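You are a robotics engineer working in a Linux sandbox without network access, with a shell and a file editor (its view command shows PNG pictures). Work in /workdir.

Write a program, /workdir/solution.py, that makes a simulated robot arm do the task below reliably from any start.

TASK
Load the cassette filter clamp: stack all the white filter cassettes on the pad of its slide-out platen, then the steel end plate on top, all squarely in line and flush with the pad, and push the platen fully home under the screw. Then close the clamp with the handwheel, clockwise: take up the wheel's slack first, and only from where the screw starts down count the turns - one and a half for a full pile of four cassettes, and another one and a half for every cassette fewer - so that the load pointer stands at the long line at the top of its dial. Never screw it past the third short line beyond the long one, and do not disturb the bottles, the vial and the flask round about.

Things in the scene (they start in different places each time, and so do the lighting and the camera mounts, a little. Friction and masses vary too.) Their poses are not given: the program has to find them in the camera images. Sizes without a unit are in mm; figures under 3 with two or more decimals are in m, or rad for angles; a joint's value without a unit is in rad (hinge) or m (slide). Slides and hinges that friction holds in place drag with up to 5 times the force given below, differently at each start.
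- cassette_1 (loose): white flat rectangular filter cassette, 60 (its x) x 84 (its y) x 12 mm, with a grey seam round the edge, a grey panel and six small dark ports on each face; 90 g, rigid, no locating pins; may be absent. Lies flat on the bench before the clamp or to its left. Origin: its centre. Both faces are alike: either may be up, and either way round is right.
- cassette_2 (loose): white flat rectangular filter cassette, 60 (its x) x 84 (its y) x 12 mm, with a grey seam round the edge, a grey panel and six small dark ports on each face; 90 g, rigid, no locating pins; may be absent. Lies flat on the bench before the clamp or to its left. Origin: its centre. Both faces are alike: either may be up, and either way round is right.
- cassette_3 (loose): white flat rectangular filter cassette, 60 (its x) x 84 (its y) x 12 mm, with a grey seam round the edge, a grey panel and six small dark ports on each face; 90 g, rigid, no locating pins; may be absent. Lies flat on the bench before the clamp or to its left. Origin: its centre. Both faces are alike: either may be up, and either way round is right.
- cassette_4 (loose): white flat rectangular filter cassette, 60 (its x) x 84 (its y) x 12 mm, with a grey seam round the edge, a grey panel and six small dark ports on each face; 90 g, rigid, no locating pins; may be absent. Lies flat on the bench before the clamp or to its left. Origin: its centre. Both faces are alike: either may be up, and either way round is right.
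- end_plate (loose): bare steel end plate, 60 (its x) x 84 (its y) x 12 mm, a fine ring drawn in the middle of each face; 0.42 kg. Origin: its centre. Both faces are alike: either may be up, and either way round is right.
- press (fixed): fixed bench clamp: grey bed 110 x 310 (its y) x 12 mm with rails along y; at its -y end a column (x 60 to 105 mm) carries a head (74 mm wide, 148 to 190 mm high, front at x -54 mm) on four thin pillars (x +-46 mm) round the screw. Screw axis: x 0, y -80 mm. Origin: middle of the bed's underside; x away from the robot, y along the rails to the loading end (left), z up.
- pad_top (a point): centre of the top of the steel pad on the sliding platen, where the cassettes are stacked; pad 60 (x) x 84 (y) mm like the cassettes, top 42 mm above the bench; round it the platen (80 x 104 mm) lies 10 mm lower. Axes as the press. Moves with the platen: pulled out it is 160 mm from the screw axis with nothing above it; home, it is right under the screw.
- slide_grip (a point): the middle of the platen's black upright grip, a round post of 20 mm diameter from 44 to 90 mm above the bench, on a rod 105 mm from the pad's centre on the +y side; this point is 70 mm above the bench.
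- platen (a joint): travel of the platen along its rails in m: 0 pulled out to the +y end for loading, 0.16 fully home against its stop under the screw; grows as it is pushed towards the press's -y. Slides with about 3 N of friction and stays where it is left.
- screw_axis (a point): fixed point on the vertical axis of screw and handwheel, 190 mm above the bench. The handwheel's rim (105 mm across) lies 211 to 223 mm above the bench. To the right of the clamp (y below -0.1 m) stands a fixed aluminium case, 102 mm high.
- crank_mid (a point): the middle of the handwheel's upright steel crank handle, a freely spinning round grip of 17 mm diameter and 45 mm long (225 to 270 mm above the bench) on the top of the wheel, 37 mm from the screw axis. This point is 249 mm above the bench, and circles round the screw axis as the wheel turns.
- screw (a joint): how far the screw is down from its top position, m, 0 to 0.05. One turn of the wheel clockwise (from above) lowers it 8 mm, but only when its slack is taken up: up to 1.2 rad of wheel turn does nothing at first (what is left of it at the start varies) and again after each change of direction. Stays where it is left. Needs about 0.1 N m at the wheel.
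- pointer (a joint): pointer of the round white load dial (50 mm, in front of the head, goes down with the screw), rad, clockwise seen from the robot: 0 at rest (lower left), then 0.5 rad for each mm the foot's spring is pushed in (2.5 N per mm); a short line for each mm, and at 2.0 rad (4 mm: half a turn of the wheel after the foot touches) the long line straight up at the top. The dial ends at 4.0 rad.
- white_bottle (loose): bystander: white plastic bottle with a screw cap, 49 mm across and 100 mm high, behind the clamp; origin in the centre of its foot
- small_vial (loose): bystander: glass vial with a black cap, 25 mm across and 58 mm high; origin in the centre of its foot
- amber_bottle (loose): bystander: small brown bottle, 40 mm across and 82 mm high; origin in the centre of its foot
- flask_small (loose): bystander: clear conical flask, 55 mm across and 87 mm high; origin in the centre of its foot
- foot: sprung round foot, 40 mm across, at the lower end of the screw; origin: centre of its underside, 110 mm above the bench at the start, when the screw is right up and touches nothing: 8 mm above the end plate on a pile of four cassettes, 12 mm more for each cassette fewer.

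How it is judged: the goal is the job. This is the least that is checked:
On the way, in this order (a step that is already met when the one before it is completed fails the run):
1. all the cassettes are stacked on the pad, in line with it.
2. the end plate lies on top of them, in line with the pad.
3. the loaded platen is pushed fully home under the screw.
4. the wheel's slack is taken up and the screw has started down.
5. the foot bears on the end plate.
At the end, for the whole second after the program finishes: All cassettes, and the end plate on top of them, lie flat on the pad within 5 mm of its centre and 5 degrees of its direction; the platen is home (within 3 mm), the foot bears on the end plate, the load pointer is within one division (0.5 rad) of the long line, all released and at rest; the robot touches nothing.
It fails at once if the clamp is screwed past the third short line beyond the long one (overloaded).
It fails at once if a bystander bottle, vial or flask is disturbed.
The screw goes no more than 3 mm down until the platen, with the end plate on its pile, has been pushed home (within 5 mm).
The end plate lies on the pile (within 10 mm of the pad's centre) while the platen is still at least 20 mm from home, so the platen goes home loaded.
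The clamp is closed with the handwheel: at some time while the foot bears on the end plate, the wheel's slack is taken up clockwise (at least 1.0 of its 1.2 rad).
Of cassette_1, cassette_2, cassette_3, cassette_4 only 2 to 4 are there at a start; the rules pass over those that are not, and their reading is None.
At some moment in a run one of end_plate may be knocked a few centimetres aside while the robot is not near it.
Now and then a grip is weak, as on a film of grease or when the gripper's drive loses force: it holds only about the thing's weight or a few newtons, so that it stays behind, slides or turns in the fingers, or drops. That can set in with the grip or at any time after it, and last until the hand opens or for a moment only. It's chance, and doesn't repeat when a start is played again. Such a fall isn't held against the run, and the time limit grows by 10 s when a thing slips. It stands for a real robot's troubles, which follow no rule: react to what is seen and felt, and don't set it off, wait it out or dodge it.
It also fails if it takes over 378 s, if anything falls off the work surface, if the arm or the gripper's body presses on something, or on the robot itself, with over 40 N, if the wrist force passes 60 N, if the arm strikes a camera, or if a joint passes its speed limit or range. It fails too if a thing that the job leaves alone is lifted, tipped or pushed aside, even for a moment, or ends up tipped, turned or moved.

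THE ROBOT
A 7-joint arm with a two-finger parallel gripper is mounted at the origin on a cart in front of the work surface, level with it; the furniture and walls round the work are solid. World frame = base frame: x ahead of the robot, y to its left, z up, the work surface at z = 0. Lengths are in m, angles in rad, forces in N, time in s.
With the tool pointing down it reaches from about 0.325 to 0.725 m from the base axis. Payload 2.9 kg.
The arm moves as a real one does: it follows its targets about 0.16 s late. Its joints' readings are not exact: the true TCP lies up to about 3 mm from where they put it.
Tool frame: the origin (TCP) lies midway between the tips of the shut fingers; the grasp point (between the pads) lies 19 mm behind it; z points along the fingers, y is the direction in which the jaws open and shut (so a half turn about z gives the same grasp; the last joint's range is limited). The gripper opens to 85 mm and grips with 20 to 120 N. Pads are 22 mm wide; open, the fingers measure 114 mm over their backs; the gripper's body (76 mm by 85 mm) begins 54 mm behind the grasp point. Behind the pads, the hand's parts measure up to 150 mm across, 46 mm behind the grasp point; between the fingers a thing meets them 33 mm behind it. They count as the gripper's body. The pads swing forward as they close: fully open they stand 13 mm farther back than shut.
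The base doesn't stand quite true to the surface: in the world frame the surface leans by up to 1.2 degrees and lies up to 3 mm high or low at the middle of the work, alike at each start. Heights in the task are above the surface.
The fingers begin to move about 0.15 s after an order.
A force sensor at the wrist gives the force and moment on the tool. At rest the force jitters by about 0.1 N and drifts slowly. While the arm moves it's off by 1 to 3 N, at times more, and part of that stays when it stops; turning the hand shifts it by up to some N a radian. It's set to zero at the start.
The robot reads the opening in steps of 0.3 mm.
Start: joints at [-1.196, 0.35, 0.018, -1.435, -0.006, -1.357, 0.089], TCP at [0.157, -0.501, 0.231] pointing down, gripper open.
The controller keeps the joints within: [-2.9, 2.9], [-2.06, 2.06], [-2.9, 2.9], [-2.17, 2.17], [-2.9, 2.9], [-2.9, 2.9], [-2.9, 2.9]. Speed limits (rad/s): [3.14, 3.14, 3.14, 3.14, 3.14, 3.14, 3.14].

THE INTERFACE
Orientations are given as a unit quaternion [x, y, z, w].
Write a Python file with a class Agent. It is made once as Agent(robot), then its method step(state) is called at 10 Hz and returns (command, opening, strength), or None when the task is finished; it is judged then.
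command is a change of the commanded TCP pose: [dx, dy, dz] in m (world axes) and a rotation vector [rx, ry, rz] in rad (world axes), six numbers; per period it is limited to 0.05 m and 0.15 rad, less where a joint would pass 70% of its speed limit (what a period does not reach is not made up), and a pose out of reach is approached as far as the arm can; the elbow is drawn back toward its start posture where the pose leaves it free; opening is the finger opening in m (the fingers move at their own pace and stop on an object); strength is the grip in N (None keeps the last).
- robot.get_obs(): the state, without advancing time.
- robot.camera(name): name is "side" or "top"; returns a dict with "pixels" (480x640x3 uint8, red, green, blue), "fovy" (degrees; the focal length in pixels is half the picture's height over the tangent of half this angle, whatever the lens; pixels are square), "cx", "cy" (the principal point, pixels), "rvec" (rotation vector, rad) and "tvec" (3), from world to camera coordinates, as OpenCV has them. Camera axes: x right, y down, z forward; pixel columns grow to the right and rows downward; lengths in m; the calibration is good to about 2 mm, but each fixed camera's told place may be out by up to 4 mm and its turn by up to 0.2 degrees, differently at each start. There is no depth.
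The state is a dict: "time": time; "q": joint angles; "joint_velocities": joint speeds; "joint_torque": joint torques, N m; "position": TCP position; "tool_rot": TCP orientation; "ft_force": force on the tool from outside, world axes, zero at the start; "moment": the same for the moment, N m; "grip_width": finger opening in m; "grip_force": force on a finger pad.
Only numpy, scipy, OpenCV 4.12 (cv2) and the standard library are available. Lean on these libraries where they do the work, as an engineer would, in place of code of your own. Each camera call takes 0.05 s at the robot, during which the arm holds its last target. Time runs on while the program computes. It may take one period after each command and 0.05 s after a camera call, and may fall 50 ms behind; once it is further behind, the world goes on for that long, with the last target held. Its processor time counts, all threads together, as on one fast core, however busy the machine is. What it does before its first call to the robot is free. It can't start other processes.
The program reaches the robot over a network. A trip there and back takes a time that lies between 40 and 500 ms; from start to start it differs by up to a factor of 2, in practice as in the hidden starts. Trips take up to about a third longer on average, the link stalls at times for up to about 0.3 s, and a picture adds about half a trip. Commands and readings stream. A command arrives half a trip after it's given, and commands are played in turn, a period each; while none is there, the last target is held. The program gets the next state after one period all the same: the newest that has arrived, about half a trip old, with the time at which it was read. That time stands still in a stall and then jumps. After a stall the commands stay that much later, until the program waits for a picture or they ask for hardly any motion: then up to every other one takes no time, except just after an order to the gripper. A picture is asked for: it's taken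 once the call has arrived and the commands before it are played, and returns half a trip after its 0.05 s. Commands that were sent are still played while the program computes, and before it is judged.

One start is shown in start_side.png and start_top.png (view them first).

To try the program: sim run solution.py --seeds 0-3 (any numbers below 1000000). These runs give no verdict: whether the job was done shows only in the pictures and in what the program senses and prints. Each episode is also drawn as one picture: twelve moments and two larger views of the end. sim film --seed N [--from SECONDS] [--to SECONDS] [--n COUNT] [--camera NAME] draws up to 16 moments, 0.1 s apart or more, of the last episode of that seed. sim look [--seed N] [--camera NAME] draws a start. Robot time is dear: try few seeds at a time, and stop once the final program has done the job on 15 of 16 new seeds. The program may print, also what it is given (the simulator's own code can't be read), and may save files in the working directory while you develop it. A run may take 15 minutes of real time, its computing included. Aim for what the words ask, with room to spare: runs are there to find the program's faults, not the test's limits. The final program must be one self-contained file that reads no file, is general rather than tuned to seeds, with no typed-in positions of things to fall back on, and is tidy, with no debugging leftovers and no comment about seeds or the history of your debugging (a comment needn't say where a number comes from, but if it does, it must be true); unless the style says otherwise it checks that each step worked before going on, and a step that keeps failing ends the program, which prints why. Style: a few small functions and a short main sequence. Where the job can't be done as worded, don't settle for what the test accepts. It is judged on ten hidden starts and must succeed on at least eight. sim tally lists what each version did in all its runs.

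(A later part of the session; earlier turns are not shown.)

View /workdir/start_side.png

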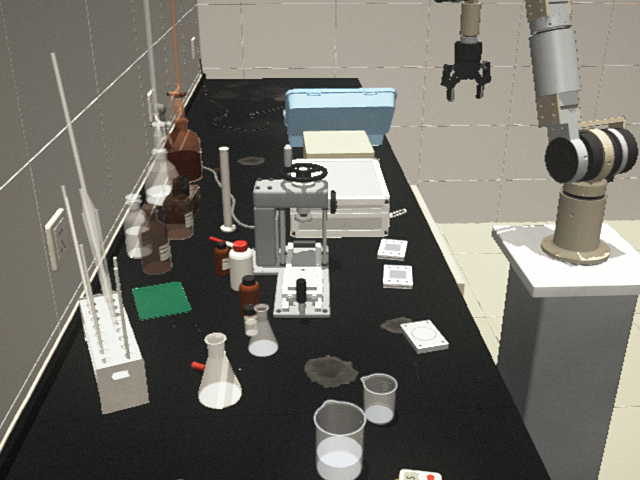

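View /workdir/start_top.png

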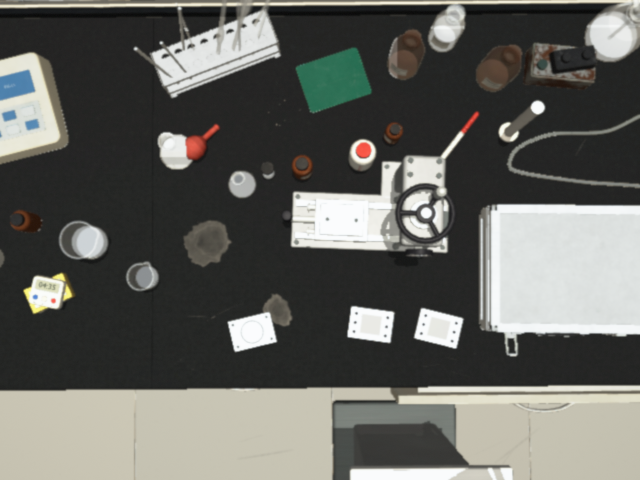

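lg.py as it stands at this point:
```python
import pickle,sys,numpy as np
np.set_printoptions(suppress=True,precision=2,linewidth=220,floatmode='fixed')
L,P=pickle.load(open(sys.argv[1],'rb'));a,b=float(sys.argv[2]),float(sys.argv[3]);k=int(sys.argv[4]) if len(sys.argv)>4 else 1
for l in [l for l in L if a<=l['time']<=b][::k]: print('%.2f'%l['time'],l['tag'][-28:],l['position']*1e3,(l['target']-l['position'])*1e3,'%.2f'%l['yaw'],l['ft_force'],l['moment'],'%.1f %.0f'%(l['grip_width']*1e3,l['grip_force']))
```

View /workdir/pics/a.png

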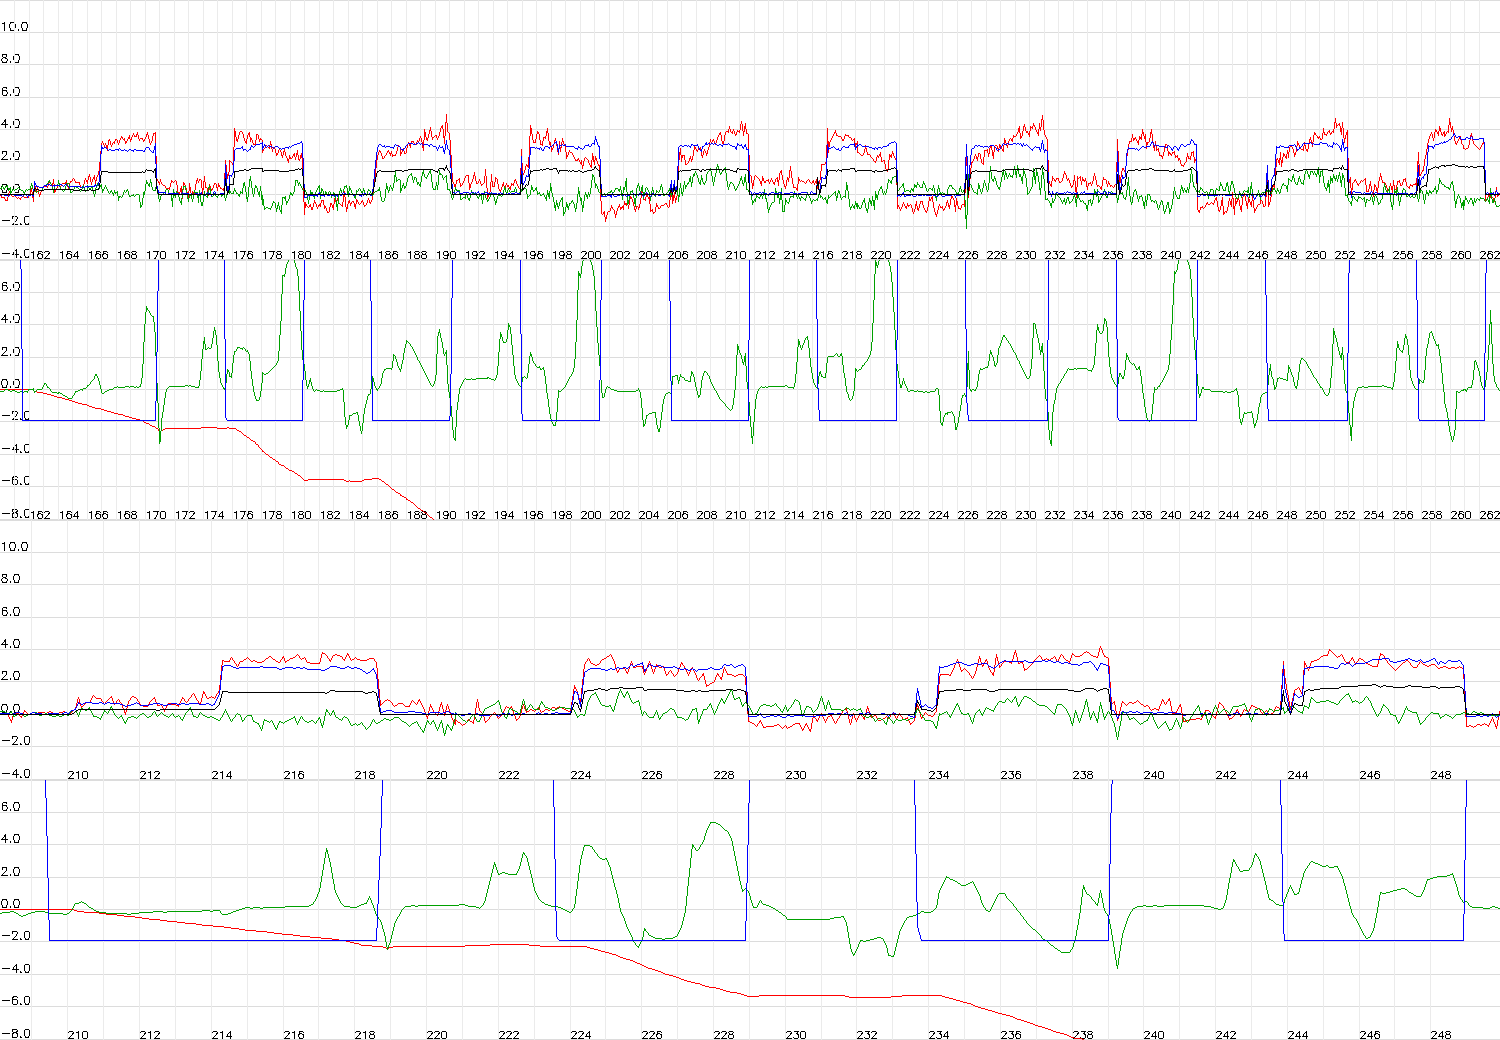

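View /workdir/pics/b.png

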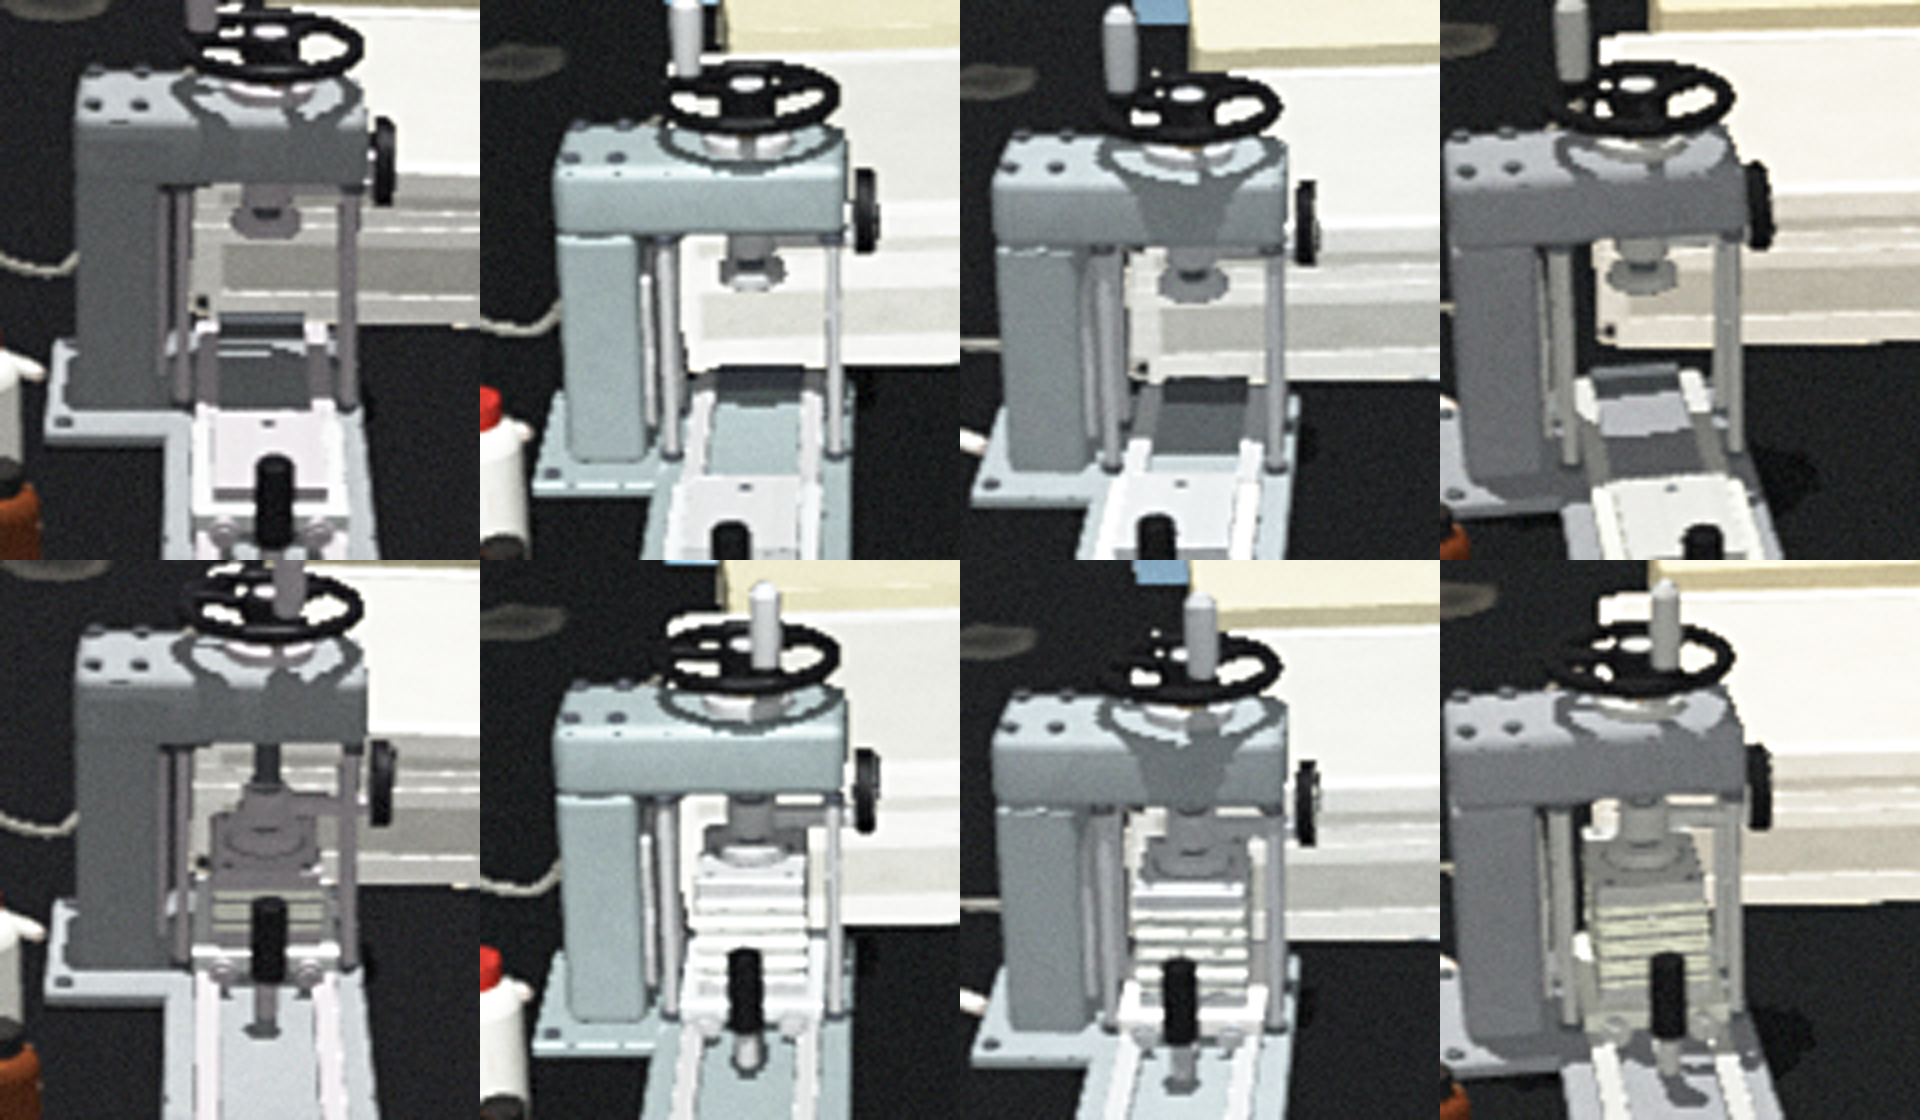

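```bash
cd /workdir; python3 lg.py data/run_781004566.pkl 195.5 201.5 2; python3 - <<'E'
import pickle,numpy as np
L,P=pickle.load(open('data/run_781004566.pkl','rb'))
for l in [l for l in L if 195.5<l['time']<201.5][::2]: print(round(l['time'],1),l['q'].round(3))
E
```

```text
195.50 _clamp/turn_to/fingers/pause [582.51 -17.71 241.55] [ 0.95  0.61 -2.03] 0.62 [ 0.36 -0.04 -0.01] [ 0.01 -0.01  0.01] 49.9 0
195.68 _clamp/turn_to/fingers/pause [583.04 -17.28 240.34] [ 0.42  0.18 -0.83] 0.62 [ 0.35  0.27 -0.04] [ 0.02 -0.01  0.01] 49.9 0
195.90 _clamp/turn_to/fingers/pause [583.28 -17.14 239.68] [ 0.19  0.04 -0.17] 0.62 [ 0.29  0.35 -0.26] [ 0.02 -0.01  0.00] 34.2 0
196.05 close_clamp/turn_to [583.59 -18.52 239.63] [-2.85  5.82 -0.12] 0.62 [ 0.51 -0.36  0.35] [-0.06 -0.07 -0.00] 24.1 0
196.29 close_clamp/turn_to [583.55 -18.32 239.50] [-4.88 10.37  0.02] 0.62 [ 0.96 -0.93 -0.14] [-0.16 -0.12 -0.01] 24.1 1
196.47 close_clamp/turn_to [582.99 -18.66 239.48] [-5.71 15.70  0.04] 0.60 [ 1.18 -0.52 -0.31] [-0.13 -0.15  0.01] 24.1 1
196.65 close_clamp/turn_to [581.40 -17.80 239.34] [-4.81 19.96  0.17] 0.49 [ 1.86 -2.84  0.99] [-0.46 -0.26  0.01] 24.1 1
196.90 close_clamp/turn_to [579.31 -13.24 239.40] [-2.68 20.58  0.12] 0.32 [ 1.26 -2.23  0.73] [-0.48 -0.19  0.00] 24.1 1
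197.10 close_clamp/turn_to [577.46  -8.60 239.47] [-0.07 21.06  0.05] 0.18 [ 1.40 -2.90  0.54] [-0.49 -0.13 -0.01] 24.1 1
197.30 close_clamp/turn_to [576.16  -3.59 239.62] [ 2.70 21.01 -0.11] 0.04 [ 0.78 -2.25 -0.71] [-0.52 -0.00 -0.00] 24.1 2
197.49 close_clamp/turn_to [575.30   1.32 239.64] [ 5.71 20.81 -0.12] -0.10 [ 0.26 -2.79 -0.53] [-0.48  0.06  0.01] 24.1 2
197.70 close_clamp/turn_to [576.57   6.55 239.68] [ 7.22 19.95 -0.17] -0.24 [ 0.20 -3.06 -0.85] [-0.51  0.15  0.01] 24.1 2
197.88 close_clamp/turn_to [578.44  11.08 239.71] [ 8.71 19.35 -0.20] -0.37 [-0.27 -2.34  0.51] [-0.47  0.19  0.01] 24.1 2
198.06 close_clamp/turn_to [580.22  15.50 239.76] [10.82 18.36 -0.25] -0.49 [-0.99 -1.71  1.35] [-0.45  0.27  0.01] 24.1 2
198.29 close_clamp/turn_to [583.36  21.83 239.81] [12.00 14.88 -0.29] -0.64 [-0.80 -2.81  1.75] [-0.43  0.37  0.01] 24.1 2
198.50 close_clamp/turn_to [587.21  30.38 239.70] [12.82  8.55 -0.19] -0.78 [-1.07 -1.65  2.24] [-0.32  0.32  0.00] 24.1 1
198.68 close_clamp/turn_to [590.49  33.25 239.70] [14.48  7.23 -0.19] -0.91 [-1.75 -1.27  2.68] [-0.34  0.41  0.00] 24.1 1
198.88 close_clamp/turn_to [594.70  36.42 239.65] [15.37  4.90 -0.13] -1.05 [-1.98 -1.98  3.36] [-0.28  0.44  0.01] 24.1 1
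199.10 close_clamp/turn_to [599.87  39.27 239.61] [15.38  2.17 -0.09] -1.20 [-1.81 -0.59  3.23] [-0.21  0.48 -0.00] 24.1 1
199.29 close_clamp/turn_to [604.56  41.06 239.50] [15.83 -0.22  0.02] -1.34 [-2.45 -0.48  2.63] [-0.15  0.50  0.02] 24.1 1
199.49 close_clamp/turn_to [609.62  42.28 239.45] [15.78 -2.77  0.06] -1.48 [-2.40  0.05  3.48] [-0.08  0.52  0.00] 24.1 1
199.68 close_clamp/turn_to [614.24  43.74 239.40] [15.93 -6.22  0.11] -1.61 [-2.06 -0.29  3.12] [-0.04  0.51  0.00] 24.1 1
199.89 close_clamp/turn_to [619.49  48.39 239.27] [ 15.13 -13.51   0.25] -1.76 [-2.07  1.43  2.85] [ 0.10  0.52 -0.02] 24.1 1
200.09 close_clamp/turn_to [624.46  47.38 239.22] [ 14.19 -15.75   0.29] -1.90 [-2.04  0.96  3.02] [ 0.12  0.50 -0.02] 24.1 1
200.29 close_clamp/turn_to [629.18  47.16 239.24] [ 13.02 -19.30   0.28] -2.04 [-2.13  1.27  3.31] [ 0.19  0.50 -0.04] 24.1 1
200.50 close_clamp/turn_to/pause [633.89  45.16 239.23] [  9.87 -19.37   0.28] -2.18 [-1.99  1.45  2.63] [ 0.29  0.47 -0.02] 24.1 1
200.67 close_clamp/turn_to/pause [637.34  42.85 239.23] [  6.43 -17.05   0.29] -2.30 [-1.58  1.58  2.37] [ 0.34  0.43 -0.02] 24.1 1
200.89 _clamp/turn_to/fingers/pause [641.52  39.22 239.22] [  2.24 -13.43   0.29] -2.45 [-1.15  3.23  2.91] [ 0.47  0.37 -0.03] 24.1 2
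201.10 _clamp/turn_to/fingers/pause [642.89  35.15 239.14] [ 0.88 -9.35  0.37] -2.52 [-1.35  2.64  3.19] [ 0.56  0.39 -0.01] 24.1 2
201.29 _clamp/turn_to/fingers/pause [644.07  29.41 238.70] [-0.30 -3.61  0.81] -2.53 [-0.88  2.23  2.87] [0.48 0.30 0.00] 24.1 1
201.50 _clamp/turn_to/fingers/pause [644.82  24.45 236.73] [-1.06  1.34  2.78] -2.53 [ 0.63 -0.24 -0.18] [ 0.00 -0.04  0.02] 39.8 0
195.6 [-0.146  0.444  0.295 -1.274 -0.128 -1.44  -0.485]
195.8 [-0.133  0.448  0.276 -1.269 -0.12  -1.439 -0.49 ]
196.0 [-0.124  0.451  0.263 -1.266 -0.115 -1.439 -0.494]
196.2 [-0.115  0.453  0.246 -1.263 -0.108 -1.439 -0.499]
196.4 [-0.106  0.454  0.233 -1.26  -0.102 -1.439 -0.501]
196.6 [-0.09   0.454  0.208 -1.259 -0.093 -1.438 -0.428]
196.8 [-0.058  0.454  0.171 -1.259 -0.079 -1.435 -0.272]
197.0 [-0.031  0.454  0.141 -1.259 -0.069 -1.433 -0.14 ]
197.2 [-0.003  0.454  0.113 -1.259 -0.056 -1.432  0.   ]
197.4 [ 0.022  0.458  0.087 -1.255 -0.045 -1.434  0.141]
197.6 [ 0.047  0.463  0.063 -1.248 -0.035 -1.436  0.282]
197.8 [ 0.064  0.468  0.047 -1.241 -0.028 -1.436  0.389]
198.0 [ 0.089  0.478  0.023 -1.227 -0.017 -1.439  0.558]
198.2 [ 0.108  0.488  0.005 -1.213 -0.007 -1.443  0.695]
198.4 [ 0.122  0.497 -0.005 -1.199  0.    -1.447  0.812]
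198.6 [ 0.138  0.51  -0.017 -1.18   0.011 -1.453  0.965]
198.8 [ 0.151  0.525 -0.031 -1.158  0.018 -1.46   1.117]
199.0 [ 0.16   0.538 -0.042 -1.138  0.025 -1.467  1.25 ]
199.2 [ 0.168  0.553 -0.052 -1.117  0.031 -1.475  1.383]
199.4 [ 0.173  0.567 -0.061 -1.094  0.037 -1.482  1.515]
199.6 [ 0.178  0.584 -0.07  -1.069  0.043 -1.492  1.668]
199.8 [ 0.185  0.6   -0.077 -1.044  0.048 -1.501  1.818]
200.0 [ 0.187  0.615 -0.083 -1.021  0.053 -1.509  1.953]
200.2 [ 0.187  0.63  -0.088 -0.998  0.058 -1.518  2.088]
200.4 [ 0.186  0.642 -0.092 -0.978  0.062 -1.525  2.21 ]
200.6 [ 0.182  0.656 -0.097 -0.956  0.066 -1.534  2.355]
200.8 [ 0.177  0.666 -0.1   -0.939  0.069 -1.54   2.482]
201.0 [ 0.171  0.673 -0.102 -0.927  0.071 -1.545  2.586]
201.2 [ 0.161  0.673 -0.094 -0.926  0.066 -1.545  2.606]
201.4 [ 0.149  0.674 -0.08  -0.926  0.052 -1.545  2.612]
```

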